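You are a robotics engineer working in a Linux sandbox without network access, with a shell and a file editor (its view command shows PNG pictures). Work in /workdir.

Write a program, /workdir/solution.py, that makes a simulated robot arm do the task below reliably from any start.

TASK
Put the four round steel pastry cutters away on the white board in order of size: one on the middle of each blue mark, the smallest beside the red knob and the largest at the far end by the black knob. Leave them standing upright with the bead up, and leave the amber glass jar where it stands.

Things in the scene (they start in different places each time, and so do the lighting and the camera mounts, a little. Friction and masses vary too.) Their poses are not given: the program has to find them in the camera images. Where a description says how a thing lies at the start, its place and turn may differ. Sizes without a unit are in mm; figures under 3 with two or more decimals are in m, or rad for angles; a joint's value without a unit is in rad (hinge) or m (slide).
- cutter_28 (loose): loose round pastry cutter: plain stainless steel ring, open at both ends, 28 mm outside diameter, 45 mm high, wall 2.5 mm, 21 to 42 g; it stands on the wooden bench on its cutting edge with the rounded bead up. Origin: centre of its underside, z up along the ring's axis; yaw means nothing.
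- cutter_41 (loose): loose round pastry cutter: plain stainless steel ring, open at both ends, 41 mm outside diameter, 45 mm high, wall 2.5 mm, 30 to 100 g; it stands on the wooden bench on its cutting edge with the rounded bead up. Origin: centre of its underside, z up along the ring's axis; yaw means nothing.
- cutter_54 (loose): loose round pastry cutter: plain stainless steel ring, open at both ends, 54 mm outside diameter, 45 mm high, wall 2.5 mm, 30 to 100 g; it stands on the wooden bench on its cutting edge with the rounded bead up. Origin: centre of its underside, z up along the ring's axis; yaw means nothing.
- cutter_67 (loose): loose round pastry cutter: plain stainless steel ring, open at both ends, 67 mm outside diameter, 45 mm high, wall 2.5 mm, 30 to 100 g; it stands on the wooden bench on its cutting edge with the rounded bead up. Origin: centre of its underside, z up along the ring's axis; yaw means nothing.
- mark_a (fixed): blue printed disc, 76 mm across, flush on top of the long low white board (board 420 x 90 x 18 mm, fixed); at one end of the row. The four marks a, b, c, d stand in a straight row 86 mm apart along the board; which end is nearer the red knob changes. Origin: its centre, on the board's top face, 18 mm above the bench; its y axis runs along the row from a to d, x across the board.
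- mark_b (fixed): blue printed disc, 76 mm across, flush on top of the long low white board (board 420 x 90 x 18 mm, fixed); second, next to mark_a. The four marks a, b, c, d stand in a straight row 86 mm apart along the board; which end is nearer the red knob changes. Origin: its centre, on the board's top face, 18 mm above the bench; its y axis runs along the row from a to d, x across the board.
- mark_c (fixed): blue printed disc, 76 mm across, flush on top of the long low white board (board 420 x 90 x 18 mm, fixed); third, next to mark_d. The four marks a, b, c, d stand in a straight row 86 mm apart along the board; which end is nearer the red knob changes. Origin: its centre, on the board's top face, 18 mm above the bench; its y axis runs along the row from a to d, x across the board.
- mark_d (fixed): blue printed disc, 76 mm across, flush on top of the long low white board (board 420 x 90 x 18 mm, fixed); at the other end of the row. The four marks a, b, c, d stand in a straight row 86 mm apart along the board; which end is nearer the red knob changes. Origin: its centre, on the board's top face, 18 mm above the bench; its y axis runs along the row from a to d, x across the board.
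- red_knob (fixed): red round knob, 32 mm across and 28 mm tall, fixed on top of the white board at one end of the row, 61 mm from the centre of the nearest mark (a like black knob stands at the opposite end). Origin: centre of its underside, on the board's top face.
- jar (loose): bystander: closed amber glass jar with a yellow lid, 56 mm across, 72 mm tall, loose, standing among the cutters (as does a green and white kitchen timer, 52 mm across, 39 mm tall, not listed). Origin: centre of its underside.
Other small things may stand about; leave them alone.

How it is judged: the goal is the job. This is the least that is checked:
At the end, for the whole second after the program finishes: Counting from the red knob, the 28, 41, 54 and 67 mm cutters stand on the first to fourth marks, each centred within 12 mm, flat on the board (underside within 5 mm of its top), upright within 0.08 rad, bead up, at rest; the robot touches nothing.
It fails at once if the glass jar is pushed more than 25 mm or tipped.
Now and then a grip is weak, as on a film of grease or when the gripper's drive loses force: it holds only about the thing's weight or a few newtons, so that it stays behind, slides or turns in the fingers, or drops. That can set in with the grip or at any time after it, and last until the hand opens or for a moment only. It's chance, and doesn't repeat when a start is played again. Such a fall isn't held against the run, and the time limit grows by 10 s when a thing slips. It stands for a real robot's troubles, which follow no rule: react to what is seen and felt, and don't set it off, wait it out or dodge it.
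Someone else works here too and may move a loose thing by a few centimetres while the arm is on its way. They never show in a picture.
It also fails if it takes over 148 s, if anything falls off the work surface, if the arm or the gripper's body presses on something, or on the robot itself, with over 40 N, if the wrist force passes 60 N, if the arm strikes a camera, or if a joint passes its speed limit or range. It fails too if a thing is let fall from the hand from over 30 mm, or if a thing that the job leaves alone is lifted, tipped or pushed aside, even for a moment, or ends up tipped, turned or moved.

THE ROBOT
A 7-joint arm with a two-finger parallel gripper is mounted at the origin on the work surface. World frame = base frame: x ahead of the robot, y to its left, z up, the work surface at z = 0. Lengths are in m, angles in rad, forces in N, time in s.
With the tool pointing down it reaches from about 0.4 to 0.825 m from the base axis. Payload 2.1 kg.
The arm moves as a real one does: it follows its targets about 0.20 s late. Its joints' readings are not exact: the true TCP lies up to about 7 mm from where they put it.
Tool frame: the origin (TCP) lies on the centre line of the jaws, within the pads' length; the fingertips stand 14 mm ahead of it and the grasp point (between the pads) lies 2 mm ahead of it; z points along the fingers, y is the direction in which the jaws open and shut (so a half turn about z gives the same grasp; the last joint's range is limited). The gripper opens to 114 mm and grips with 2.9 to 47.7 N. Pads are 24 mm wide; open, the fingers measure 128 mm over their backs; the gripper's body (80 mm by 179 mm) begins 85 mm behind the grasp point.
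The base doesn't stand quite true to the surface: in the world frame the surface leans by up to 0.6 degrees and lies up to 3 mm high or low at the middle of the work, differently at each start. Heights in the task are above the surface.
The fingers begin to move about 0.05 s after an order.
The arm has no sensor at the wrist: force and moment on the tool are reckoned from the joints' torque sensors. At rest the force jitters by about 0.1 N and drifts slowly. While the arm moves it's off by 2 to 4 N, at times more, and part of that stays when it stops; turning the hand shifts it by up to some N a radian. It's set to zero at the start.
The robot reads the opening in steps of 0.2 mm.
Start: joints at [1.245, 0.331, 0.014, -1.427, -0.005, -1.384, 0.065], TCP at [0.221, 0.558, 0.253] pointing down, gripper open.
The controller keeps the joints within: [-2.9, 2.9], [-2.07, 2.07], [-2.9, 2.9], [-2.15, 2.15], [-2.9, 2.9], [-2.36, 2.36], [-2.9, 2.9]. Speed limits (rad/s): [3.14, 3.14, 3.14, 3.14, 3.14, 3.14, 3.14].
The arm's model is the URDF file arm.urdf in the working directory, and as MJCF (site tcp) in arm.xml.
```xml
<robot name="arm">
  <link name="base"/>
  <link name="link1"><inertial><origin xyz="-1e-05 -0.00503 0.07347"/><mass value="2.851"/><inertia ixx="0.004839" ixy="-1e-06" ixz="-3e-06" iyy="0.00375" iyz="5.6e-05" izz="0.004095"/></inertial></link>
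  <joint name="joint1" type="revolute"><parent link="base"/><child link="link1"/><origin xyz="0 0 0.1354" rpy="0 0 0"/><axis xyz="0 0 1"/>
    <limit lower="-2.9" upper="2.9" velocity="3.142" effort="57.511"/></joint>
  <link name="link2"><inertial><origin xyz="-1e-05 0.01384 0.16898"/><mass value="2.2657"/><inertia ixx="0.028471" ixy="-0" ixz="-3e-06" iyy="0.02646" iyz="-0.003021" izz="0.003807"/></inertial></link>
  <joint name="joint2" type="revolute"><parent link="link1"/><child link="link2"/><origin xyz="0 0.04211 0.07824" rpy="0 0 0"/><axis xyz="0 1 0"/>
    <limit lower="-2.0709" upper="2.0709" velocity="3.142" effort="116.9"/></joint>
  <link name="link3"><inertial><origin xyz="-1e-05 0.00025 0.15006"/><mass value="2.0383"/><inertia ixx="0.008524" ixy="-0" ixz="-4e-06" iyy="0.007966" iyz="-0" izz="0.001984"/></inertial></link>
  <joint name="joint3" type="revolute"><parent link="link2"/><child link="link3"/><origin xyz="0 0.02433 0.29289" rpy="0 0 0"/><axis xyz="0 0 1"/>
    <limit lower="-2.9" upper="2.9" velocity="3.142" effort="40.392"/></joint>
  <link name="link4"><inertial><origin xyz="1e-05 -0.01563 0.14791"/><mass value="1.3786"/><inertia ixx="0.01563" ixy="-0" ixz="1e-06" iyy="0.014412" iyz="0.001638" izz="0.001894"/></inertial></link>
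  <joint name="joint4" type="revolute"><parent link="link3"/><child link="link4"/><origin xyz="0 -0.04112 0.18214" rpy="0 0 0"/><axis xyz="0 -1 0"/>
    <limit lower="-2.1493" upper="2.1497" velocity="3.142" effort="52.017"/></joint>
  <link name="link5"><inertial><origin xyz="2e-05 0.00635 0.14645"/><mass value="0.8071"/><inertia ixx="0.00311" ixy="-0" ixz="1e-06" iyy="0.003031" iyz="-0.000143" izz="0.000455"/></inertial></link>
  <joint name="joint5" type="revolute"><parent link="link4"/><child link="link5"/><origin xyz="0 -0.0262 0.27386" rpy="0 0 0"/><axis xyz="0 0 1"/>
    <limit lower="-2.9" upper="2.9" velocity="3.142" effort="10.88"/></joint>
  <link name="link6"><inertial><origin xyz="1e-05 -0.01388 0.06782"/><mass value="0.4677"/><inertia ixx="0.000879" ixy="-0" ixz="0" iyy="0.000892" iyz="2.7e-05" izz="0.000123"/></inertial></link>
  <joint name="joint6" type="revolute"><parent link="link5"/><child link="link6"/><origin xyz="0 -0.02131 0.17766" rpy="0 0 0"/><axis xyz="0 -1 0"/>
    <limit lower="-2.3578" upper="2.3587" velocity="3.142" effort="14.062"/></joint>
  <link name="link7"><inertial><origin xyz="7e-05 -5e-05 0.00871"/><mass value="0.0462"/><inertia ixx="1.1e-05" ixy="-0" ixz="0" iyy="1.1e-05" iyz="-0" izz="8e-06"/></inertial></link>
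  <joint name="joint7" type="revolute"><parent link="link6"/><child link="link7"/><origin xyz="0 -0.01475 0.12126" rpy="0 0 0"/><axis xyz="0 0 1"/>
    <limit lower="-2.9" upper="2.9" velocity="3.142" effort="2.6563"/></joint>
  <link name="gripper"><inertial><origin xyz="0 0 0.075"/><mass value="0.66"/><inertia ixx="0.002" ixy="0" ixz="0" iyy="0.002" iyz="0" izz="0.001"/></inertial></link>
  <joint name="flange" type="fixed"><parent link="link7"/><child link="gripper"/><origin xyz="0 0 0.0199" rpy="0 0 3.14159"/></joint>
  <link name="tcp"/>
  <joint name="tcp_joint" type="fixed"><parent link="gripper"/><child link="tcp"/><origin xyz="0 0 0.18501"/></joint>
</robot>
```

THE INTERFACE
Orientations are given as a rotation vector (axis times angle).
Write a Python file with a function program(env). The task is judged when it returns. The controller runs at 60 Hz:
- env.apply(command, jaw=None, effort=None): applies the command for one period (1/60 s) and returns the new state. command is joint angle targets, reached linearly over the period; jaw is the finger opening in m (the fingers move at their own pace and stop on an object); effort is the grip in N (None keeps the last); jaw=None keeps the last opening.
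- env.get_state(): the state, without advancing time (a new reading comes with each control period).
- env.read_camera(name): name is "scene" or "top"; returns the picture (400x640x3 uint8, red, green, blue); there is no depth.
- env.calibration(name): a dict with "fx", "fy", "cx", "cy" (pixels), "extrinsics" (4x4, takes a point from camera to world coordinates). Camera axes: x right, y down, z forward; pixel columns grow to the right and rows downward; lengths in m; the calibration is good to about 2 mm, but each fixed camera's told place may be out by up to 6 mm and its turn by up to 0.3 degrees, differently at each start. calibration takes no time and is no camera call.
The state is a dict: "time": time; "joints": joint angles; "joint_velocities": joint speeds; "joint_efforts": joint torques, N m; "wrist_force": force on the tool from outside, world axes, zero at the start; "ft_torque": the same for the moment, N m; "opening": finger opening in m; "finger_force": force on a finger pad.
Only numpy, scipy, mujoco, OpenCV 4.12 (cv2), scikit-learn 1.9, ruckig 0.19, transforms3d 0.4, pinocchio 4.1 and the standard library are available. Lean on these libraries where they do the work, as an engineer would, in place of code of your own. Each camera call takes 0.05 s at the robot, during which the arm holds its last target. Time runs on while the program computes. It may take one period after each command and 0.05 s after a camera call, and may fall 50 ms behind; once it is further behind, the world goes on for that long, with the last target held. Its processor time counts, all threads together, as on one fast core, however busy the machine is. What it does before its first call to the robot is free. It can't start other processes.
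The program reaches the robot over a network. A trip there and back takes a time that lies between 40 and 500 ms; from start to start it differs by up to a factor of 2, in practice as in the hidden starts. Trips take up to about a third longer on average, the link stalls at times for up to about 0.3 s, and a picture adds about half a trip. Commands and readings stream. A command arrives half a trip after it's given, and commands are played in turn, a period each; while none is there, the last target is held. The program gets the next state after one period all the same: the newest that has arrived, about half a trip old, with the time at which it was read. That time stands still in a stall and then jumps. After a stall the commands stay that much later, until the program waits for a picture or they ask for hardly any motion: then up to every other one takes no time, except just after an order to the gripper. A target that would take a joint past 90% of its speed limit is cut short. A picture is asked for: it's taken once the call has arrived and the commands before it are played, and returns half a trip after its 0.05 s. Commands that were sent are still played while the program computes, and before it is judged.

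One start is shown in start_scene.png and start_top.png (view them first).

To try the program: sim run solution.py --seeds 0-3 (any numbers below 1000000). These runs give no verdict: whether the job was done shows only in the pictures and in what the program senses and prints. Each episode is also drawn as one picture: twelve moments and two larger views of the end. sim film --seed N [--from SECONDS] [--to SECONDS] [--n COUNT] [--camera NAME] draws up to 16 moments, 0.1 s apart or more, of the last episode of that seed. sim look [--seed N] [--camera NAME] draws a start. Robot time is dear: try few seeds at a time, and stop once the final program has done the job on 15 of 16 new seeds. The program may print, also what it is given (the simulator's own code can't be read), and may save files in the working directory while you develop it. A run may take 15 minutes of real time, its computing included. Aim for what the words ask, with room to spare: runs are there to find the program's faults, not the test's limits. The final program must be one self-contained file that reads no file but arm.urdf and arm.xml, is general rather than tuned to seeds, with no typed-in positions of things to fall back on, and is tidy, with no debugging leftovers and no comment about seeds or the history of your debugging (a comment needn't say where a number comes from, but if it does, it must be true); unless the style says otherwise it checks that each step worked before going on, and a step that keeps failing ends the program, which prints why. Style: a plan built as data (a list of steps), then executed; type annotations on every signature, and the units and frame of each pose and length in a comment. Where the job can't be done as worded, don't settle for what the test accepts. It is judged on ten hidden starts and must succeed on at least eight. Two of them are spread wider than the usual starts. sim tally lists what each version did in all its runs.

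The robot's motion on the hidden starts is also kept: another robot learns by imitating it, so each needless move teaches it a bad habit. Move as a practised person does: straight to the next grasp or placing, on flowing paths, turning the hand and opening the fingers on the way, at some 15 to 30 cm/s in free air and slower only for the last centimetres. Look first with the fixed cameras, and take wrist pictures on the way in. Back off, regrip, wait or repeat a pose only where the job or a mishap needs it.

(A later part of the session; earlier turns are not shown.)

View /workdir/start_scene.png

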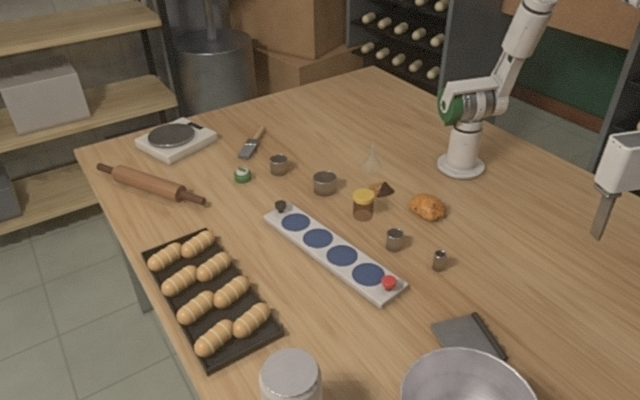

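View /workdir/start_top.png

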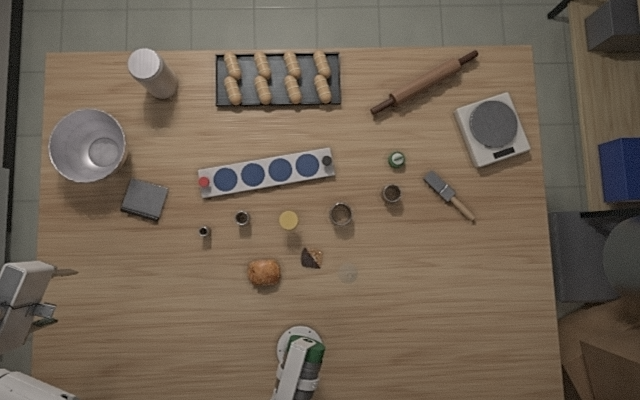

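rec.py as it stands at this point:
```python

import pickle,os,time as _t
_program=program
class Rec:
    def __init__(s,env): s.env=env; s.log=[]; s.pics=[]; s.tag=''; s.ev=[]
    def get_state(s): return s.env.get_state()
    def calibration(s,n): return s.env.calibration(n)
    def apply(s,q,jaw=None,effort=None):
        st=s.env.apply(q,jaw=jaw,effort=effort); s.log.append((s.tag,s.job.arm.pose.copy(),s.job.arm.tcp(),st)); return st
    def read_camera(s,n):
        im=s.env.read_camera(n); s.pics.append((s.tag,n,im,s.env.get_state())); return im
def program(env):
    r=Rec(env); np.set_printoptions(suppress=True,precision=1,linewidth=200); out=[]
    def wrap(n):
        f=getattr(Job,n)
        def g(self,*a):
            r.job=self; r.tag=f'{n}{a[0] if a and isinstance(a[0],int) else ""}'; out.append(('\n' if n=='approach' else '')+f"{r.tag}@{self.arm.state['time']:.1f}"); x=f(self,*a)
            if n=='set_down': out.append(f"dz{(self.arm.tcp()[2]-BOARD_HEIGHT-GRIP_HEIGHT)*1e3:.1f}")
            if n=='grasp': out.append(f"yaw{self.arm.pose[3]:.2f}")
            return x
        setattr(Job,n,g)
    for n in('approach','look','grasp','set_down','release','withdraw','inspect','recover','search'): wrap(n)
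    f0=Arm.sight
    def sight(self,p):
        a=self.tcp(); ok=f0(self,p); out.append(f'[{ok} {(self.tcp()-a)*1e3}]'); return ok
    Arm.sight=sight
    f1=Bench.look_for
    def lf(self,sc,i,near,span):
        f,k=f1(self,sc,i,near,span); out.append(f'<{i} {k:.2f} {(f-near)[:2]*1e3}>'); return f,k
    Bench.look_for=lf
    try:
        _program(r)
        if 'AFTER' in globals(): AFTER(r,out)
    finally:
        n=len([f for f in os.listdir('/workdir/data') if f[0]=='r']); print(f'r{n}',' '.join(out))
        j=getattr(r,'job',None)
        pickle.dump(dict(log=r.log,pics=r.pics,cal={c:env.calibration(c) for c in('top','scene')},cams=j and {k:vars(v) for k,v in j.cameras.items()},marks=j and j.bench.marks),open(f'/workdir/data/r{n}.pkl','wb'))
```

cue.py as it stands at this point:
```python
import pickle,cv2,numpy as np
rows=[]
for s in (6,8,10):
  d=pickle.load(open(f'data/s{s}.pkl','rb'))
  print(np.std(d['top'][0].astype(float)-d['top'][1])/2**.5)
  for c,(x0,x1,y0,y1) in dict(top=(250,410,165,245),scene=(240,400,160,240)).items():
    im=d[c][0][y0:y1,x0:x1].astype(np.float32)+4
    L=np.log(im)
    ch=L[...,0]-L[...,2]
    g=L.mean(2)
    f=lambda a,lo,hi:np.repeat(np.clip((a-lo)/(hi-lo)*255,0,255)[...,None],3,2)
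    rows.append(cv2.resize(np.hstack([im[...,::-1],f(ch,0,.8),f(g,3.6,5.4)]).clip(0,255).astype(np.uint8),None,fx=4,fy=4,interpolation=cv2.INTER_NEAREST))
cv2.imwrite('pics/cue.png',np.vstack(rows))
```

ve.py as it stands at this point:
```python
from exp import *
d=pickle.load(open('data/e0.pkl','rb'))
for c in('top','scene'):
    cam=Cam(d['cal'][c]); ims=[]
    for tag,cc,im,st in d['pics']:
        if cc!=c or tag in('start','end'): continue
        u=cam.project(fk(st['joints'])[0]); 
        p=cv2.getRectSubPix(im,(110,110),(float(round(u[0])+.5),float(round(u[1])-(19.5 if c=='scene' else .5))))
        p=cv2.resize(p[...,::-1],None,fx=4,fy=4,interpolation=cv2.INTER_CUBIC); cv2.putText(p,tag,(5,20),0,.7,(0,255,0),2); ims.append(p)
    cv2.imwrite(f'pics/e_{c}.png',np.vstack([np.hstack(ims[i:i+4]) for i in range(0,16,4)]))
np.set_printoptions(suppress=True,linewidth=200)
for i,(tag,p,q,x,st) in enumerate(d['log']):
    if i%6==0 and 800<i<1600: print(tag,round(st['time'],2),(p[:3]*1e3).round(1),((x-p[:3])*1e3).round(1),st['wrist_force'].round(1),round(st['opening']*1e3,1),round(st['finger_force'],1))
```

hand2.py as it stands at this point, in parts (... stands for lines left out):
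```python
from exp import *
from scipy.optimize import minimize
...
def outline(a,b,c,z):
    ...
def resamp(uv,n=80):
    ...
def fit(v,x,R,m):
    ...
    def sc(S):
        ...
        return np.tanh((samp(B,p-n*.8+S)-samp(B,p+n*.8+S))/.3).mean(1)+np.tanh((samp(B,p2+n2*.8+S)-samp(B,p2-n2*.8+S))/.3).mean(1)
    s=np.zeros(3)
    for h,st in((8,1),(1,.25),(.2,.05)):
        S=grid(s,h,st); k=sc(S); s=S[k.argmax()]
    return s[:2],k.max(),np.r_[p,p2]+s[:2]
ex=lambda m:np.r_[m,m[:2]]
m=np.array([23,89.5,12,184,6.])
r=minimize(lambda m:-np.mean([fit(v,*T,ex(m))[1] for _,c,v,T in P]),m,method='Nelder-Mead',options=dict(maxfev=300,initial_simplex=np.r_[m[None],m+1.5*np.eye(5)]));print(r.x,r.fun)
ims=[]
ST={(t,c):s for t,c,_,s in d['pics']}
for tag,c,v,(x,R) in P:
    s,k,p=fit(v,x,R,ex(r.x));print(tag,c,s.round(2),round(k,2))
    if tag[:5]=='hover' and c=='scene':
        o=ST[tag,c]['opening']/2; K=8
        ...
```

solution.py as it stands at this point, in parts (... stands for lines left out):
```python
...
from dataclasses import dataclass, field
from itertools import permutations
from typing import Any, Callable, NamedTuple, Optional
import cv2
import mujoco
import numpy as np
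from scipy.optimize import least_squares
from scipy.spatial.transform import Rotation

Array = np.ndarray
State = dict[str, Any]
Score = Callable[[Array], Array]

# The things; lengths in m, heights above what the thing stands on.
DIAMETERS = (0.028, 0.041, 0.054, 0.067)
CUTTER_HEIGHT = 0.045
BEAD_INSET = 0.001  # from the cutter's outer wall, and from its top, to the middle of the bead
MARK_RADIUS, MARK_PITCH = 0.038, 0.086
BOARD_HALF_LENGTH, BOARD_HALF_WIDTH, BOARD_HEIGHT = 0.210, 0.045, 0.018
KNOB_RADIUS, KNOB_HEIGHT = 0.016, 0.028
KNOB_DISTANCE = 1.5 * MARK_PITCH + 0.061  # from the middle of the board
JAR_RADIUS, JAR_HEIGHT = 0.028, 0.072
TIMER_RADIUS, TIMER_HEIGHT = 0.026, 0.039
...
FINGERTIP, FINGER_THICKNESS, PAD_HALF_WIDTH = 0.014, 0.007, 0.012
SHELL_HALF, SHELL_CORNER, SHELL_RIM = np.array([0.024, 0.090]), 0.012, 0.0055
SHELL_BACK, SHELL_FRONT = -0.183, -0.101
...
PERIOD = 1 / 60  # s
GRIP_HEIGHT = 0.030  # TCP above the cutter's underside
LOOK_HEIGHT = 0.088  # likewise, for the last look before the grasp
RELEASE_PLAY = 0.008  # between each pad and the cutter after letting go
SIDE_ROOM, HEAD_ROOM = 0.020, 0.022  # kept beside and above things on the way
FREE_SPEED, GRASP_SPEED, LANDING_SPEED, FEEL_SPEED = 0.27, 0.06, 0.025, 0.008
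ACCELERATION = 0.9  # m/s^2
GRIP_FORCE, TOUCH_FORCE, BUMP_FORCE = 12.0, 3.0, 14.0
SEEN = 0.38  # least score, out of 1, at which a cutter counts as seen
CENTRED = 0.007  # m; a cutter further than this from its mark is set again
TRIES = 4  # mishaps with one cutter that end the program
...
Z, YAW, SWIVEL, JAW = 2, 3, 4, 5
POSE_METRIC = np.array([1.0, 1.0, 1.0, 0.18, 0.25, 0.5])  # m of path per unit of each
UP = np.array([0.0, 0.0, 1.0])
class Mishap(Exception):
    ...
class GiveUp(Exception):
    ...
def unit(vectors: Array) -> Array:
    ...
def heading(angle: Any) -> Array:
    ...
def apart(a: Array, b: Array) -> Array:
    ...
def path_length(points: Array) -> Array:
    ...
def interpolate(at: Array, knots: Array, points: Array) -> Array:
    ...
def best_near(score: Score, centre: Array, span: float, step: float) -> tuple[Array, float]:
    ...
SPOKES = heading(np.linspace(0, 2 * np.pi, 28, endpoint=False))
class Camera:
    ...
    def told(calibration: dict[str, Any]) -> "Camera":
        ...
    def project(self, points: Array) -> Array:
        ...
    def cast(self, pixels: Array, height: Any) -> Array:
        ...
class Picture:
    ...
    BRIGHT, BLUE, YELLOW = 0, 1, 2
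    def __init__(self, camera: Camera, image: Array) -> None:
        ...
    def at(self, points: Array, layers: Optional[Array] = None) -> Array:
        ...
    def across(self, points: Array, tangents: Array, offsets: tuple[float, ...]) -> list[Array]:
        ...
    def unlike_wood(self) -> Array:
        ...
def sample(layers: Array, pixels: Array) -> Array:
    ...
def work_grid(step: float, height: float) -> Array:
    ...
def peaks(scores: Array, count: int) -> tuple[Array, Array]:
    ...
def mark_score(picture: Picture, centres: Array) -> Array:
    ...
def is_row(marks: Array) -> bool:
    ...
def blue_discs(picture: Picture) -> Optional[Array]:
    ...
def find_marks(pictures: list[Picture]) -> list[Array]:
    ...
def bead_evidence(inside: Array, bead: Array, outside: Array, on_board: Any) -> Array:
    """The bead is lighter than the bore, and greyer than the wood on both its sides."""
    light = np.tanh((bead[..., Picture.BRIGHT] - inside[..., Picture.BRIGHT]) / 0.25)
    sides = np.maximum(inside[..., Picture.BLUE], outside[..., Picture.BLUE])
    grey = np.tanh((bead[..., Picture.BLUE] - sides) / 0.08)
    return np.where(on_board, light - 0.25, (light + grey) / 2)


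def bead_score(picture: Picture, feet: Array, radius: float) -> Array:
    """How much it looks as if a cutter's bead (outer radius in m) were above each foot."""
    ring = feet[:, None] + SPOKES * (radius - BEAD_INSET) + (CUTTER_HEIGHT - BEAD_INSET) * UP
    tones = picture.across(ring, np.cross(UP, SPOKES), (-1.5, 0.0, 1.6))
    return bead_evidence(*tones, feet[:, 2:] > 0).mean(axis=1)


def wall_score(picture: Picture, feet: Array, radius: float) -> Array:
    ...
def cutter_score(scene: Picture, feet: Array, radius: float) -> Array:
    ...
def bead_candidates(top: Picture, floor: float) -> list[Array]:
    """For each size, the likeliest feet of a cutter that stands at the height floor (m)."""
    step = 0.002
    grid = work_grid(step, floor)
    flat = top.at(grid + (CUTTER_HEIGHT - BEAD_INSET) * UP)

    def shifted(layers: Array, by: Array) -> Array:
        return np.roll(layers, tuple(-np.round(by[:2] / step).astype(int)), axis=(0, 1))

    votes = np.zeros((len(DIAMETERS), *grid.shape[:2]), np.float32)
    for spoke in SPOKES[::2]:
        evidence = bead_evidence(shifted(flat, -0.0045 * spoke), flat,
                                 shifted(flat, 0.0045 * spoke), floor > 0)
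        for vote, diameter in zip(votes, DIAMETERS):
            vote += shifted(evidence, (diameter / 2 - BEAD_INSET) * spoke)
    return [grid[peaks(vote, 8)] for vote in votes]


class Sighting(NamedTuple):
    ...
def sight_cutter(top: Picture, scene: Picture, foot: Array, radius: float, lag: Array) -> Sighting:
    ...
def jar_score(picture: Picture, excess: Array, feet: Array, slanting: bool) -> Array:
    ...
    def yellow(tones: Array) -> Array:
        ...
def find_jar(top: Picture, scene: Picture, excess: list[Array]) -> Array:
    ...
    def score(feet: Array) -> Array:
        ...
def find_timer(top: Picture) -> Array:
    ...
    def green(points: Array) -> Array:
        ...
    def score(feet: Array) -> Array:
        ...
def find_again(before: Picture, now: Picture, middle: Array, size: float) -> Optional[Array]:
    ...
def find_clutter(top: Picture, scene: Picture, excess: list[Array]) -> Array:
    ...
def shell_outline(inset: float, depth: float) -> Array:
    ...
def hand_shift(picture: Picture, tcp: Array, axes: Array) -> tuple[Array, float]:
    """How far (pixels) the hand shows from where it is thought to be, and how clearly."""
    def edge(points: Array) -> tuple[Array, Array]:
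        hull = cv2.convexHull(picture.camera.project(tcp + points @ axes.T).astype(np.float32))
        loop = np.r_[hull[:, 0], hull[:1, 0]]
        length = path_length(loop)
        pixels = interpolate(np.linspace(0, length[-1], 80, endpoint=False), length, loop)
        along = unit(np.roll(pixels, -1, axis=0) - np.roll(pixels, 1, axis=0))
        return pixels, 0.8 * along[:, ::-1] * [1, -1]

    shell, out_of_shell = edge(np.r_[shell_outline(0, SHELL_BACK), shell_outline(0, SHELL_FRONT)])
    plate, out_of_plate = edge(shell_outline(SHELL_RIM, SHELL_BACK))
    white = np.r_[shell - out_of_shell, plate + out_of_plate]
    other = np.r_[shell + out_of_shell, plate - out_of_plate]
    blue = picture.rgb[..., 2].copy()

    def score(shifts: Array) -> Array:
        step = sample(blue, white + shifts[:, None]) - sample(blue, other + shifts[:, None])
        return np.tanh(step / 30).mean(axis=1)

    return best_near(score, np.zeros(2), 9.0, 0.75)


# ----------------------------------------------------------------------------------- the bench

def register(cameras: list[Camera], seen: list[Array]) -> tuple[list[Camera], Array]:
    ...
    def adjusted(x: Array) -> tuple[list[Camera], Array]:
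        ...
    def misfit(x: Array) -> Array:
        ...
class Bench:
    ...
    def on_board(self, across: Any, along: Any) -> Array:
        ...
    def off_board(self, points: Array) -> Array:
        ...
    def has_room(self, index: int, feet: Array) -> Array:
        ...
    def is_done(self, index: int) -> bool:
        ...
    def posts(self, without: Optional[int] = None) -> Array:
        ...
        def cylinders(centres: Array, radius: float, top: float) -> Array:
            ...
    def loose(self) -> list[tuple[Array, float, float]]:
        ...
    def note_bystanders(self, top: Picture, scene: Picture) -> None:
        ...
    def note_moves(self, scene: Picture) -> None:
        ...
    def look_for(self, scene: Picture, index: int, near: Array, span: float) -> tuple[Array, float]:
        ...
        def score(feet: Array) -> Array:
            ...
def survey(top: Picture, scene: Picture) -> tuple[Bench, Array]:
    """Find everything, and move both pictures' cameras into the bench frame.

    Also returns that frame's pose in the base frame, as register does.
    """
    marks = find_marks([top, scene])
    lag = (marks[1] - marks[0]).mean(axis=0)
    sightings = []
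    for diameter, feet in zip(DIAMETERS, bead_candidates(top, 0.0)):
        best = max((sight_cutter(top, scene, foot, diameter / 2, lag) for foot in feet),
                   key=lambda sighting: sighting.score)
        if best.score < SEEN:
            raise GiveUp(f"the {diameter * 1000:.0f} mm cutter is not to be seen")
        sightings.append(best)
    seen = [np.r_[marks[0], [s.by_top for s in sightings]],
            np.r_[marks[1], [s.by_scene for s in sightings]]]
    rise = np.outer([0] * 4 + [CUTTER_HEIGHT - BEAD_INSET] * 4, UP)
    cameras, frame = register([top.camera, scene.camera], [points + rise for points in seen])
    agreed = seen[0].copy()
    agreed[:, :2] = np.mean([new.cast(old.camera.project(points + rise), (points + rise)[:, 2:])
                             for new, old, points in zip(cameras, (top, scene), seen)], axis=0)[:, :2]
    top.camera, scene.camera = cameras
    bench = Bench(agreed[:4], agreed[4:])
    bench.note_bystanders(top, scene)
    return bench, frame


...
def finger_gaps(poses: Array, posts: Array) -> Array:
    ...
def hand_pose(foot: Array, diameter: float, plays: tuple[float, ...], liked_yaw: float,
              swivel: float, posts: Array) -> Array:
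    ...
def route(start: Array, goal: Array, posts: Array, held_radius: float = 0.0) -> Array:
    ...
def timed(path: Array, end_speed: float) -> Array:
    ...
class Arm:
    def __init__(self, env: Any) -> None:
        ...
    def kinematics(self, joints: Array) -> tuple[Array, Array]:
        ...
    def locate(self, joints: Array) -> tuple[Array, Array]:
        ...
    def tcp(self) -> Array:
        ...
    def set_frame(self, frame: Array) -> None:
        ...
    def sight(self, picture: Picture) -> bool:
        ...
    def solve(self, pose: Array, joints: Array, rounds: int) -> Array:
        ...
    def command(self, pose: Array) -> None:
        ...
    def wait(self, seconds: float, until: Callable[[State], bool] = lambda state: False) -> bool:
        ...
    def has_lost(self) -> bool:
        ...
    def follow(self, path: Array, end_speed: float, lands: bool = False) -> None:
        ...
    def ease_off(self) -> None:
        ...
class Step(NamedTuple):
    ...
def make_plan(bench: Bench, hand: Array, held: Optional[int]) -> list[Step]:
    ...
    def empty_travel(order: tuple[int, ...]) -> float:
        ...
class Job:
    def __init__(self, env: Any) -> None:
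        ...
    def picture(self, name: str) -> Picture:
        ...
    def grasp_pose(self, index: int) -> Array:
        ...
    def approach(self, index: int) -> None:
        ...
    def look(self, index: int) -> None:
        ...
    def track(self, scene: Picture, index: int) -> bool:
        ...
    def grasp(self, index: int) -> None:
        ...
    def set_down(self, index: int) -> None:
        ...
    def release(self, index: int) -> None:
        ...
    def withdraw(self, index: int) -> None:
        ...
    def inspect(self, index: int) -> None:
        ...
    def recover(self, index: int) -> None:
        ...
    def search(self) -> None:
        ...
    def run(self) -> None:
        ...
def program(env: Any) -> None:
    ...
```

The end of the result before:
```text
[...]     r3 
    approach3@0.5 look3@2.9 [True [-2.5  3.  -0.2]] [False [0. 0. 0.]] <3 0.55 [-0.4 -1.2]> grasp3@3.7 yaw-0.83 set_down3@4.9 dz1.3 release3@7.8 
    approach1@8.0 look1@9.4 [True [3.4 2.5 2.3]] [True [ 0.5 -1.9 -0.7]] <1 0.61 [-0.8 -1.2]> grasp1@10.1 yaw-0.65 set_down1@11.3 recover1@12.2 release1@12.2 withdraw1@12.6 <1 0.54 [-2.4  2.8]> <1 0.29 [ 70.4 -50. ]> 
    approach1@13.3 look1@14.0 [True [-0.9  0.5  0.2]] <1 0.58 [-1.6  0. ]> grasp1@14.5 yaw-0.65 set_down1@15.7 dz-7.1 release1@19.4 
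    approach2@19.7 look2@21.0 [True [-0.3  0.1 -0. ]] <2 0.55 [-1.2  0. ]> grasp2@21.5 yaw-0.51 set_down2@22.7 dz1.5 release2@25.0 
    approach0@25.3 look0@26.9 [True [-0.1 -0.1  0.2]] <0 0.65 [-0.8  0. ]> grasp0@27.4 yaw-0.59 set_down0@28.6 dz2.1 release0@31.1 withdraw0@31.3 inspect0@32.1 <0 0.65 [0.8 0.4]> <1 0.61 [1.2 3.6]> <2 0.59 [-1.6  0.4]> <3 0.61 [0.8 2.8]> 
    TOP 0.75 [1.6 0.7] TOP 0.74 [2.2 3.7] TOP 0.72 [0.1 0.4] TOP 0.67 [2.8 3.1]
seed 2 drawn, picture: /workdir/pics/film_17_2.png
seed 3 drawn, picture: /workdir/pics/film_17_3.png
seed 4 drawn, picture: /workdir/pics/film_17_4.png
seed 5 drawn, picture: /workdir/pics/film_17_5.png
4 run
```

```bash
cd /workdir; cat > t2.py <<'E'
from solution import *
import pickle,sys
np.set_printoptions(suppress=True,linewidth=200,precision=2)
class E:
    def __init__(s,st): s.st=st
    def get_state(s): return s.st
def load(n):
    d=pickle.load(open(f'data/r{n}.pkl','rb')); d['C']={k:Camera(**v) for k,v in d['cams'].items()}; d['arm']=Arm(E(d['pics'][0][3])); return d
def crop(im,u,w=120,k=3,t=''):
    p=cv2.resize(cv2.getRectSubPix(im,(w,w),(round(u[0])+.5,round(u[1])+.5))[...,::-1],None,fx=k,fy=k,interpolation=cv2.INTER_CUBIC); cv2.putText(p,t,(3,15),0,.5,(0,255,0),1); return p
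def sheet(ims,n,f):
    ims=ims+[0*ims[0]]*(-len(ims)%n); cv2.imwrite(f,np.vstack([np.hstack(ims[i:i+n]) for i in range(0,len(ims),n)]))
if __name__=='__main__':
  ims=[]
  for n in map(int,sys.argv[1:]):
    d=load(n); k=0
    for tag,c,im,st in d['pics']:
        cam=Camera.told(d['cal'][c]); x,R=d['arm'].kinematics(st['joints'])
        if tag[:4]=='look':
            s,cl=hand_shift(Picture(cam,im),x,R); print(n,tag,c,s,round(cl,2)); k+=1
            if k<=4: ims.append(crop(im,cam.project(x+[0,0,.12]),t=f'{n} {tag} {s} {cl:.2f}'))
        if tag[:4]=='insp': ims.append(crop(im,cam.project(d['marks'].mean(0)+[0,0,.03]),t=f'{n} {tag}'))
  sheet(ims,5,'pics/t2.png')
E
python3 t2.py 0 1 2 3; cat > t3.py <<'E'
from t2 import *
d=load(int(sys.argv[1])); a,b=map(float,sys.argv[2:4])
for tag,p,x,st in d['log'][::int(sys.argv[4])]:
    if a<st['time']<b: print(tag,round(st['time'],2),(p[:3]*1e3).round(1),(x*1e3).round(1),st['wrist_force'].round(1),round(st['opening']*1e3,1),round(st['finger_force'],1))
E
python3 t3.py 3 11 12.7 5; python3 t3.py 3 15.4 19.8 8; echo;python3 t3.py 2 25.4 29.8 12
```

View /workdir/pics/t2.png

```text
0 look2 top [-2.85 -1.05] 0.24
0 look2 scene [3.9  1.35] 0.76
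0 look1 scene [2.4 1.2] 0.65
0 look0 scene [2.85 1.35] 0.75
0 look3 scene [1.95 1.65] 0.71
1 look1 top [ 5.85 -7.65] 0.17
1 look1 scene [2.4  1.05] 0.82
1 look0 top [-1.65 -1.5 ] 0.31
1 look0 scene [-0.45  0.9 ] 0.71
1 look3 scene [0.75 0.6 ] 0.76
1 look2 scene [1.2  0.75] 0.8
1 look0 scene [0.15 0.45] 0.75
2 look0 top [-0.9  2.4] 0.4
2 look0 scene [2.85 8.4 ] 0.18
2 look2 scene [ 1.05 -2.1 ] 0.37
2 look3 scene [-1.2  -1.95] 0.47
2 look1 scene [ 0.3 -2.1] 0.24
3 look3 top [ 0.15 -1.5 ] 0.12
3 look3 scene [ 1.05 -1.8 ] 0.52
3 look1 top [-1.05 -1.05] 0.26
3 look1 scene [-0.15 -1.2 ] 0.48
3 look1 scene [ 0.3 -1.5] 0.48
3 look2 scene [-0.75 -1.35] 0.59
3 look0 scene [-0.75 -1.65] 0.6
grasp1 11.05 [553.6 186.1  30. ] [553.3 186.5  35.2] [ 1.7 -0.7  1.3] 72.9 0.0
grasp1 11.13 [553.6 186.1  30. ] [553.3 186.5  32.1] [ 1.4 -0.6  0.6] 66.6 0.0
grasp1 11.22 [553.6 186.1  30. ] [553.5 186.6  30.9] [ 1.8 -0.9  0.7] 56.3 0.0
grasp1 11.3 [553.6 186.1  30. ] [553.5 186.7  30.4] [ 1.5 -0.5  1. ] 45.1 0.6
set_down1 11.38 [553.6 186.1  30.1] [553.6 186.6  30.4] [ 2.1 -0.6  0.8] 40.0 12.0
set_down1 11.47 [553.6 186.1  31.8] [553.6 186.6  30.4] [ 2.1 -0.5  1. ] 40.0 12.0
set_down1 11.55 [553.6 186.1  38.4] [553.6 186.7  30.4] [ 2.2 -0.6  1. ] 40.0 6.7
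set_down1 11.63 [553.6 186.1  51.5] [553.5 186.6  30.2] [ 2.2 -0.2  0.7] 40.0 1.5
set_down1 11.72 [553.6 186.1  70. ] [553.5 186.5  30.1] [ 2.  -0.2  0.7] 40.0 1.5
set_down1 11.8 [553.6 186.1  86.8] [552.4 185.5  30.6] [ 0.9 -0.4 -1.2] 40.0 1.5
set_down1 11.88 [553.8 185.2  97.6] [550.6 184.2  35.8] [ 1.  -1.2 -2.4] 40.0 1.5
set_down1 11.97 [555.5 178.3 103.7] [550.7 184.3  48.2] [ 0.9 -0.1 -0.1] 40.0 1.5
set_down1 12.05 [558.9 164.2 108.3] [551.6 184.8  64.8] [ 0.9 -0.4 -1.8] 32.1 0.0
set_down1 12.13 [561.4 153.8 111.2] [553.7 185.   80.2] [ 2.5 -0.9 -0.7] 27.0 0.0
release1 12.22 [561.9 151.7 111.8] [554.2 184.3  91.9] [ 2.1  1.7 -0.5] 26.2 0.0
release1 12.3 [561.9 151.7 111.8] [555.5 177.8  99.9] [-0.4  0.3 -0.5] 26.0 0.0
release1 12.38 [561.9 151.7 111.8] [558.1 167.  105.5] [ 1.7  0.6 -0.3] 26.0 0.0
release1 12.47 [561.9 151.7 111.8] [560.9 156.9 108.9] [ 2.   0.1 -0.7] 30.6 0.0
release1 12.55 [561.9 151.7 111.8] [561.8 152.1 110.7] [ 0.3  0.8 -0.5] 40.6 0.0
withdraw1 12.63 [561.9 151.7 112.1] [562.1 150.7 111.3] [0.2 0.1 0.5] 51.7 0.0
grasp1 15.43 [550.2 187.1  30. ] [549.8 187.5  33.9] [ 1.4 -0.4  0.4] 71.4 0.0
grasp1 15.56 [550.2 187.1  30. ] [550.2 187.3  31.1] [ 1.  -0.6  0.9] 56.3 0.0
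grasp1 15.69 [550.2 187.1  30. ] [550.4 187.1  30.4] [ 0.8 -0.5  1.3] 40.0 12.0
set_down1 15.82 [550.2 187.1  32.6] [550.4 187.2  30.4] [ 0.8 -0.5  1.9] 40.0 12.0
set_down1 15.96 [550.2 187.1  48.4] [550.4 187.1  30.4] [ 0.7 -0.5  2.4] 40.0 12.0
set_down1 16.09 [550.2 187.1  77.1] [550.4 187.2  30.4] [1.4 0.2 1.4] 40.0 12.0
set_down1 16.23 [550.5 186.1  96.5] [546.7 184.8  35.6] [ 1.8 -0.6 -3. ] 40.0 12.0
set_down1 16.36 [554.3 171.  105.7] [547.1 185.1  57.6] [ 1.  -1.1 -2.2] 40.0 12.0
set_down1 16.49 [562.1 140.1 112.3] [551.9 185.9  82.5] [ 1.8 -1.3 -0.9] 40.0 12.0
set_down1 16.62 [570.9 105.4 116.4] [551.7 180.5  97.9] [ 0.8  2.1 -0.5] 40.0 12.0
set_down1 16.76 [579.7  70.6 118.7] [556.5 159.  107. ] [-0.3 -1.4  1.1] 40.0 12.0
set_down1 16.89 [588.6  35.7 119.8] [564.8 128.  113. ] [ 0.9  0.8 -0.2] 40.0 12.0
set_down1 17.02 [597.4   0.8 119.5] [573.5  94.1 117.1] [ 0.1 -0.4 -0.7] 40.0 12.0
set_down1 17.16 [606.2 -33.9 116.2] [582.8  59.2 121.1] [ 1.5  0.9 -0.2] 40.0 12.0
set_down1 17.29 [614.8 -68.  108.7] [591.7  24.4 122.2] [0.2 1.1 0.2] 40.0 12.0
set_down1 17.43 [622.5 -98.5  95.7] [600.6 -10.3 120.9] [-0.2  0.7  0.4] 40.0 12.0
set_down1 17.56 [ 626.7 -115.1   80. ] [609.4 -44.7 116.1] [ 1.  -0.7  0.1] 40.0 12.0
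set_down1 17.69 [ 627.5 -118.2   65.8] [617.9 -77.8 106.7] [ 1.   0.1 -0.3] 40.0 12.0
set_down1 17.82 [ 627.5 -118.2   56.5] [ 623.7 -105.4   93.1] [ 0.4 -0.2 -0.7] 40.0 12.0
set_down1 17.96 [ 627.5 -118.2   50.8] [ 626.5 -116.1   77.7] [1.  0.5 0.1] 40.0 12.0
set_down1 18.09 [ 627.5 -118.2   48.3] [ 629.6 -117.9   66.1] [ 1.2 -2.1  0.2] 40.0 12.0
set_down1 18.23 [ 627.5 -118.2   47.6] [ 629.2 -117.4   56.8] [ 0.1 -1.7  1.4] 40.0 12.0
set_down1 18.36 [ 627.5 -118.2   46.5] [ 628.7 -115.7   51.4] [1.1 0.2 0.8] 40.0 12.0
set_down1 18.49 [ 627.5 -118.2   45.5] [ 627.5 -116.8   49. ] [1.3 0.1 0.7] 40.0 12.0
set_down1 18.62 [ 627.5 -118.2   44.4] [ 627.5 -117.2   48.2] [1.1 0.3 2.7] 40.0 12.0
set_down1 18.76 [ 627.5 -118.2   43.3] [ 627.1 -117.7   46.8] [1.2 0.  2.6] 40.0 12.0
set_down1 18.89 [ 627.5 -118.2   42.3] [ 627.  -118.2   45.4] [1.2 0.1 2.7] 40.0 12.0
set_down1 19.02 [ 627.5 -118.2   41.2] [ 627.1 -118.4   44.2] [ 0.6 -0.2  3. ] 40.0 12.0
set_down1 19.16 [ 627.5 -118.2   40.1] [ 627.2 -118.5   43.1] [ 0.2 -0.1  3.1] 40.0 12.0
set_down1 19.29 [ 627.5 -118.2   39.1] [ 627.3 -118.6   42. ] [0.2 0.1 3.1] 40.0 12.0
release1 19.43 [ 627.5 -118.2   41.2] [ 627.4 -118.6   40.9] [ 0.8 -0.1  3.3] 40.0 12.0
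release1 19.56 [ 627.5 -118.2   41.2] [ 627.5 -118.6   40.5] [ 0.5 -0.4  6.7] 40.0 12.0
approach2 19.69 [ 627.5 -118.2   41.3] [ 628.7 -118.9   39.7] [ 1.1 -0.3  1.6] 46.2 0.0

grasp1 25.41 [ 453.2 -221.    30. ] [ 453.2 -221.    31.1] [-0.1  0.3  1.4] 58.3 0.0
set_down1 25.61 [ 453.2 -221.    30.4] [ 453.2 -221.1   30.4] [0.1 0.7 2.1] 40.8 12.0
set_down1 25.82 [ 453.2 -221.    48.2] [ 453.4 -221.2   30.3] [0.2 0.6 2.4] 40.0 10.0
set_down1 26.01 [ 463.  -207.3   80.4] [ 453.4 -221.1   30.3] [0.3 0.9 1.8] 40.0 9.9
set_down1 26.22 [ 490.6 -168.8  104.1] [ 449.8 -219.2   45.2] [ 0.6  0.2 -2.5] 40.0 9.9
set_down1 26.41 [ 521.3 -126.   115.8] [ 461.4 -206.9   76. ] [-0.3 -0.1 -1.8] 40.0 9.9
set_down1 26.62 [552.6 -82.3 119.9] [ 486.5 -173.2   98.9] [-0.9  0.5 -0.4] 40.0 9.9
set_down1 26.82 [584.1 -38.4 119.4] [ 518.7 -128.6  114.9] [-0.   0.4 -0.5] 40.0 9.9
set_down1 27.02 [615.4   5.4 117. ] [549.7 -85.3 120. ] [-0.4  0.3 -0.4] 40.0 9.9
set_down1 27.22 [637.7  36.5 111.7] [579.6 -43.3 120.4] [0.2 0.2 0.7] 40.0 9.9
set_down1 27.41 [639.9  39.6  85.8] [610.9   0.3 118.3] [0.3 0.6 0.1] 40.0 9.9
set_down1 27.61 [639.9  39.6  63.2] [634.1  32.  112.2] [0.  0.8 0.6] 40.0 9.9
set_down1 27.82 [639.9  39.6  52. ] [641.5  38.7  89.6] [1.7 0.6 0.7] 40.0 9.9
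set_down1 28.02 [639.9  39.6  48.1] [640.3  38.6  67. ] [1.2 0.2 0.3] 40.0 9.9
set_down1 28.22 [639.9  39.6  46.8] [640.1  38.7  53.8] [ 1.   0.5 -0.9] 40.0 9.9
set_down1 28.41 [639.9  39.6  45.2] [640.   39.2  49. ] [ 1.1 -0.3  1.2] 40.0 9.9
set_down1 28.62 [639.9  39.6  43.6] [640.1  39.4  47.7] [ 0.9 -0.8  2.3] 40.0 9.9
set_down1 28.82 [639.9  39.6  42. ] [640.1  39.4  45.7] [ 1.2 -0.1  2.1] 40.0 9.9
set_down1 29.01 [639.9  39.6  40.4] [640.1  39.4  43.8] [0.7 0.7 2.4] 40.0 9.9
set_down1 29.22 [639.9  39.6  39.4] [640.2  39.5  42.1] [0.7 1.3 1.8] 40.0 9.9
release1 29.42 [639.9  39.6  41.6] [640.2  39.4  41.6] [1.  1.3 6. ] 40.0 12.0
release1 29.61 [639.9  39.6  41.6] [640.3  39.7  40.6] [ 0.4  1.4 -0.4] 42.8 0.0
```

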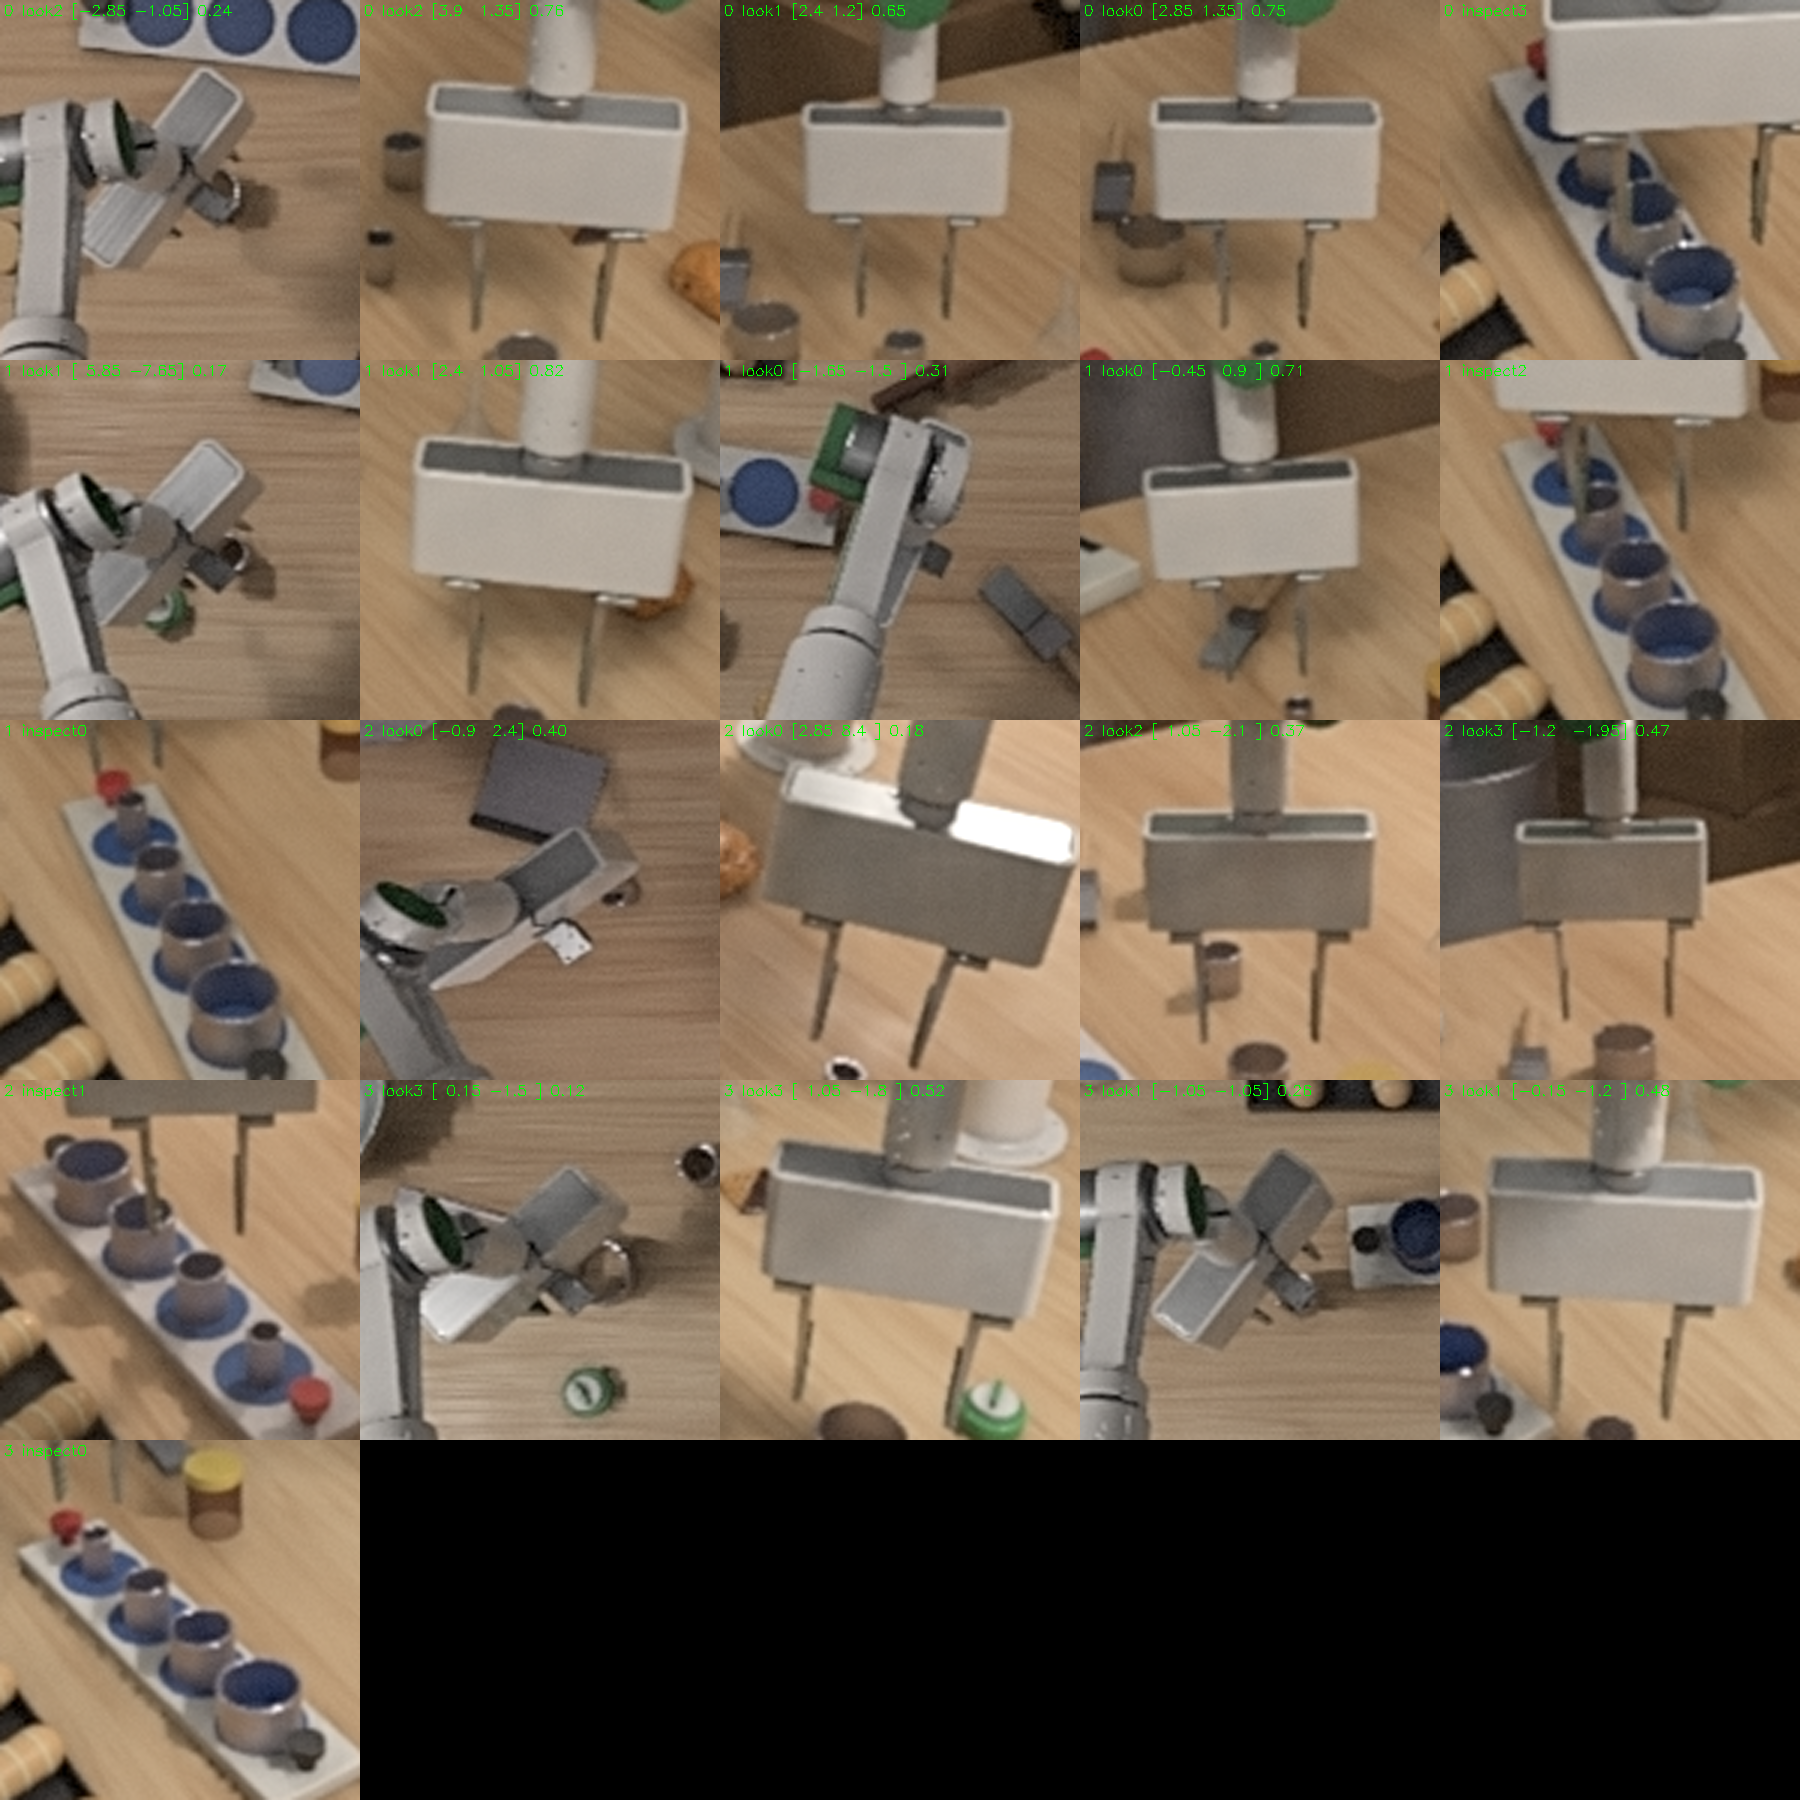

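```bash
cd /workdir; cat > ed.py <<'E'
class S: s=open('solution.py').read()
def R(a,b):
    assert S.s.count(a)==1,(S.s.count(a),a); S.s=S.s.replace(a,b)
def B(a,b,new):
    i=S.s.index(a); j=S.s.index(b,i); S.s=S.s[:i]+new+S.s[j:]
def W(): open('solution.py','w').write(S.s)
E
cat > p2.py <<'E'
from ed import *
B("        return pixels, 0.8 * along","    return best_near(score, np.zeros(2)",'''        return pixels, along[:, ::-1] * [1, -1]

    shell, outward = edge(np.r_[shell_outline(0, SHELL_BACK), shell_outline(0, SHELL_FRONT)])
    plate, off_plate = edge(shell_outline(SHELL_RIM, SHELL_BACK))
    edges, normals = np.r_[shell, plate], np.r_[outward, off_plate]
    bright, blue, _ = cv2.split(picture.tones)
    slopes = cv2.merge([cv2.Scharr(bright, -1, *order, scale=1 / 32) for order in ((1, 0), (0, 1))])

    def score(shifts: Array) -> Array:
        """Edges along the shell and its top plate, and a shell greyer than what is round it."""
        slope = sample(slopes, edges + shifts[:, None])
        square = abs(slope[..., 0] * normals[:, 0] + slope[..., 1] * normals[:, 1])
        askew = abs(slope[..., 0] * normals[:, 1] - slope[..., 1] * normals[:, 0])
        inside, outside = (sample(blue, shell + side * outward + shifts[:, None]) for side in (-1.5, 1.5))
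        return (np.tanh((square - askew) / 0.08).mean(axis=1)
                + 0.5 * np.tanh((inside - outside) / 0.2).mean(axis=1)) / 1.5

''')
R("np.where(on_board, light - 0.25,","np.where(on_board, 2 * light - 1.2,")
W()
E
python3 p2.py; python3 t2.py 0 1 2 3
cat > t4.py <<'E'
from t2 import *
# shared-intrinsics check: does a focal scale / radial term / bead height explain residuals?
D=[]
for s in range(12):
    d=pickle.load(open(f'data/s{s}.pkl','rb')); cams=[Camera.told(d['cal_'+c]) for c in('top','scene')]
    top,sc=[Picture(k,np.mean(d[c],0)) for k,c in zip(cams,('top','scene'))]
    m=find_marks([top,sc]); lag=(m[1]-m[0]).mean(0)
    S=[max((sight_cutter(top,sc,f,dd/2,lag) for f in F),key=lambda s:s.score) for dd,F in zip(DIAMETERS,bead_candidates(top,0))]
    px=[k.project(np.r_[m[i],np.array([x[1+i] for x in S])+[0,0,.044]]) for i,k in enumerate(cams)]
    Hs=[]
    if 2<=s<=5:
        r=load(s-2)
        P=[p for p in r['pics'] if p[0][:4]=='look']
        if s==2: P+=[p for p in pickle.load(open('data/e0.pkl','rb'))['pics'] if p[0][:4] in('hove','over')]
        for tag,c,im,st in P:
            i=int(c=='scene'); x,R=r['arm'].kinematics(st['joints']); sh,cl=hand_shift(Picture(cams[i],im),x,R); X=x-.16*R[:,2]
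            if cl>.2: Hs.append((i,X,cams[i].project(X)+sh))
    D.append((cams,px,Hs))
h=np.array([.018]*4+[.044]*4)[:,None]
def res(x,use):
    g=x[:7]*use; out=[x[:7]*.1]
    for (cams,px,Hs),y in zip(D,x[7:].reshape(12,21)):
        out.append(y); C=[Camera(c.focal*(1+.01*g[i]),c.centre,Rotation.from_rotvec(y[6*i+3:6*i+6]*.003).as_matrix()@c.axes,c.place+y[6*i:6*i+3]*.0035) for i,c in enumerate(cams)]
        und=lambda i,p:C[i].centre+(p-C[i].centre)*(1+.05*g[2+i]*(((p-C[i].centre)/C[i].focal)**2).sum(-1,keepdims=True))
        p=C[0].cast(px[0],h); hh=h+.002*y[12]+.005*(p[:,:2]-[.5,0])@y[13:15,None]+(h>.02)*.001*g[4]
        a,b=[C[i].cast(und(i,px[i]),hh) for i in(0,1)]
        out+=[(a-b)[:,:2].ravel()/.0007,[(apart(a[0],a[3])-.258)/.0006,(apart(b[0],b[3])-.258)/.0008]]
        for i,X,u in Hs: out.append((C[i].project(X+[0,0,.001*g[5]]+.002*y[15:18]+np.cross(.004*y[18:21],X))-und(i,u))/.3)
    return np.concatenate(out)
for use in([0]*7,[0,0,0,0,1,1,0],[1,1,0,0,1,1,0],[1,1,1,1,1,1,0]):
    r=least_squares(res,np.zeros(7+252),args=(np.array(use),),max_nfev=4); print(use,round(r.cost,1),r.x[:7],r.x[7:].reshape(12,21).mean(0)[:15])
print(r.x[7:].reshape(12,21)[2:6,15:])
E
python3 t4.py
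```

```text
0 look2 top [-2.85 -0.9 ] 0.44
0 look2 scene [3.9  1.35] 0.79
0 look1 scene [2.25 1.5 ] 0.75
0 look0 scene [3.  1.2] 0.81
0 look3 scene [1.95 0.75] 0.8
1 look1 top [-1.95  0.6 ] 0.33
1 look1 scene [2.25 0.9 ] 0.79
1 look0 top [-6.75 -3.6 ] 0.3
1 look0 scene [-0.3   0.15] 0.76
1 look3 scene [0.6 1.2] 0.81
1 look2 scene [0.75 1.65] 0.81
1 look0 scene [0.3 0.3] 0.79
2 look0 top [-1.05  2.55] 0.46
2 look0 scene [ 2.25 -2.55] 0.55
2 look2 scene [ 0.15 -1.95] 0.62
2 look3 scene [-1.35 -2.7 ] 0.61
2 look1 scene [-0.75 -1.8 ] 0.65
3 look3 top [-1.65  0.45] 0.36
3 look3 scene [ 1.2  -1.65] 0.65
3 look1 top [-2.1  0.6] 0.53
3 look1 scene [ 0.6 -0.9] 0.63
3 look1 scene [ 0.9  -1.35] 0.62
3 look2 scene [-1.5  -1.35] 0.67
3 look0 scene [-1.5 -1.8] 0.67
[0, 0, 0, 0, 0, 0, 0] 693.4 [0. 0. 0. 0. 0. 0. 0.] [-0.   -0.18 -0.05 -0.19 -0.03  0.14  0.01 -0.1  -0.09 -0.07 -0.19 -0.24 -0.04 -0.3   0.22]
[0, 0, 0, 0, 1, 1, 0] 639.4 [0.   0.   0.   0.   1.06 0.71 0.  ] [ 0.   -0.18 -0.08 -0.2  -0.01  0.1   0.01 -0.09 -0.03 -0.12 -0.08 -0.21 -0.05 -0.13  0.23]
[1, 1, 0, 0, 1, 1, 0] 623.1 [ 0.25  0.33 -0.    0.    1.    0.52  0.  ] [-0.02 -0.21 -0.02 -0.22  0.    0.08  0.04 -0.03 -0.01 -0.15 -0.08 -0.2  -0.07 -0.13  0.29]
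[1, 1, 1, 1, 1, 1, 0] 612.9 [ 0.08  0.27 -0.6  -0.43  0.97  0.45 -0.  ] [-0.02 -0.2  -0.01 -0.21  0.    0.09  0.05 -0.03 -0.01 -0.14 -0.08 -0.2  -0.06 -0.13  0.28]
[[-0.12  0.62  0.48  0.13 -0.71  1.13]
 [ 0.36  0.6   0.55 -0.39 -0.47  1.34]
 [-0.36  0.15 -0.28 -0.04  0.09  0.55]
 [-0.09  0.15  0.12 -0.1  -0.13  0.65]]
```

```bash
cd /workdir; cat > p3.py <<'E'
from ed import *
R("    bright, blue, _ = cv2.split(picture.tones)\n","    bright, blue = cv2.cvtColor(picture.rgb, cv2.COLOR_RGB2GRAY), picture.tones[..., Picture.BLUE].copy()\n")
R("(square - askew) / 0.08","(square - askew) / 12")
R("from the cutter's outer wall, and from its top, to","from the cutter's outer wall to")
S.s=S.s.replace("(CUTTER_HEIGHT - BEAD_INSET)","CUTTER_HEIGHT").replace("[CUTTER_HEIGHT - BEAD_INSET]","[CUTTER_HEIGHT]")
W()
E
python3 p3.py; cat > t5.py <<'E'
from t2 import *
import solution as so
from scipy.optimize import minimize
P=[]
for n in range(4):
    d=load(n)
    for tag,c,im,st in d['pics']:
        if tag[:4]=='look': P.append((n,tag,c,Picture(Camera.told(d['cal'][c]),im),*d['arm'].kinematics(st['joints'])))
def f(m):
    so.SHELL_HALF=m[:2]/1e3; so.SHELL_CORNER,so.SHELL_RIM,so.SHELL_BACK=m[2:]/1e3
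    return -np.mean([hand_shift(*p[3:])[1] for p in P])
m=np.array([24,90,12,5.5,-183]);print(f(m))
r=minimize(f,m,method='Nelder-Mead',options=dict(maxfev=120,initial_simplex=np.r_[m[None],m+1.5*np.eye(5)]));print(r.x,f(r.x))
for p in P: print(p[:3],p[4],hand_shift(*p[3:]))
E
python3 t5.py
```

```text
-0.6209927628069302
[  24.67   90.02   11.54    5.95 -182.9 ] -0.6233551430440913
(0, 'look2', 'top') [0.46 0.13 0.09] (array([-2.7, -1.2]), 0.42769481204125137)
(0, 'look2', 'scene') [0.46 0.13 0.09] (array([3.9 , 1.35]), 0.7802385945112187)
(0, 'look1', 'scene') [ 0.39 -0.19  0.09] (array([2.4 , 0.45]), 0.7353917401249621)
(0, 'look0', 'scene') [ 0.48 -0.07  0.09] (array([2.85, 1.2 ]), 0.800077198560996)
(0, 'look3', 'scene') [ 0.48 -0.3   0.09] (array([1.95, 0.6 ]), 0.7819767929587563)
(1, 'look1', 'top') [0.46 0.22 0.09] (array([-2.1 ,  0.75]), 0.31626095378656)
(1, 'look1', 'scene') [0.46 0.22 0.09] (array([2.25, 1.05]), 0.7769633609136224)
(1, 'look0', 'top') [ 0.55 -0.24  0.09] (array([-1.35, -1.65]), 0.29371782624486015)
(1, 'look0', 'scene') [ 0.55 -0.24  0.09] (array([-0.3 ,  0.15]), 0.7413212800455303)
(1, 'look3', 'scene') [ 0.5  -0.05  0.09] (array([0.75, 0.9 ]), 0.7978445381490017)
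(1, 'look2', 'scene') [0.55 0.04 0.09] (array([1.2, 0.6]), 0.795583793753603)
(1, 'look0', 'scene') [ 0.63 -0.08  0.1 ] (array([0.3, 0.3]), 0.7741130615157598)
(2, 'look0', 'top') [0.36 0.38 0.09] (array([-1.2,  2.1]), 0.441919579880039)
(2, 'look0', 'scene') [0.36 0.38 0.09] (array([ 2.25, -2.85]), 0.5662716194847331)
(2, 'look2', 'scene') [ 0.52 -0.05  0.09] (array([ 0.3 , -2.25]), 0.6084390272990863)
(2, 'look3', 'scene') [ 0.41 -0.4   0.09] (array([-1.35, -2.85]), 0.589725211092588)
(2, 'look1', 'scene') [ 0.46 -0.22  0.09] (array([-0.75, -1.8 ]), 0.6232368950109889)
(3, 'look3', 'top') [0.44 0.29 0.09] (array([-1.95,  0.75]), 0.3537483654666196)
(3, 'look3', 'scene') [0.44 0.29 0.09] (array([ 1.35, -1.65]), 0.6525983742272178)
(3, 'look1', 'top') [0.56 0.18 0.09] (array([-1.8 ,  0.15]), 0.4874498527081767)
(3, 'look1', 'scene') [0.56 0.18 0.09] (array([ 0.75, -1.05]), 0.6335599917440448)
(3, 'look1', 'scene') [0.55 0.18 0.09] (array([ 1.05, -1.35]), 0.6349067510834688)
(3, 'look2', 'scene') [ 0.5  -0.14  0.09] (array([-1.35, -1.65]), 0.6772925689216244)
(3, 'look0', 'scene') [ 0.4  -0.13  0.09] (array([-1.5, -1.8]), 0.6701912435334839)
```

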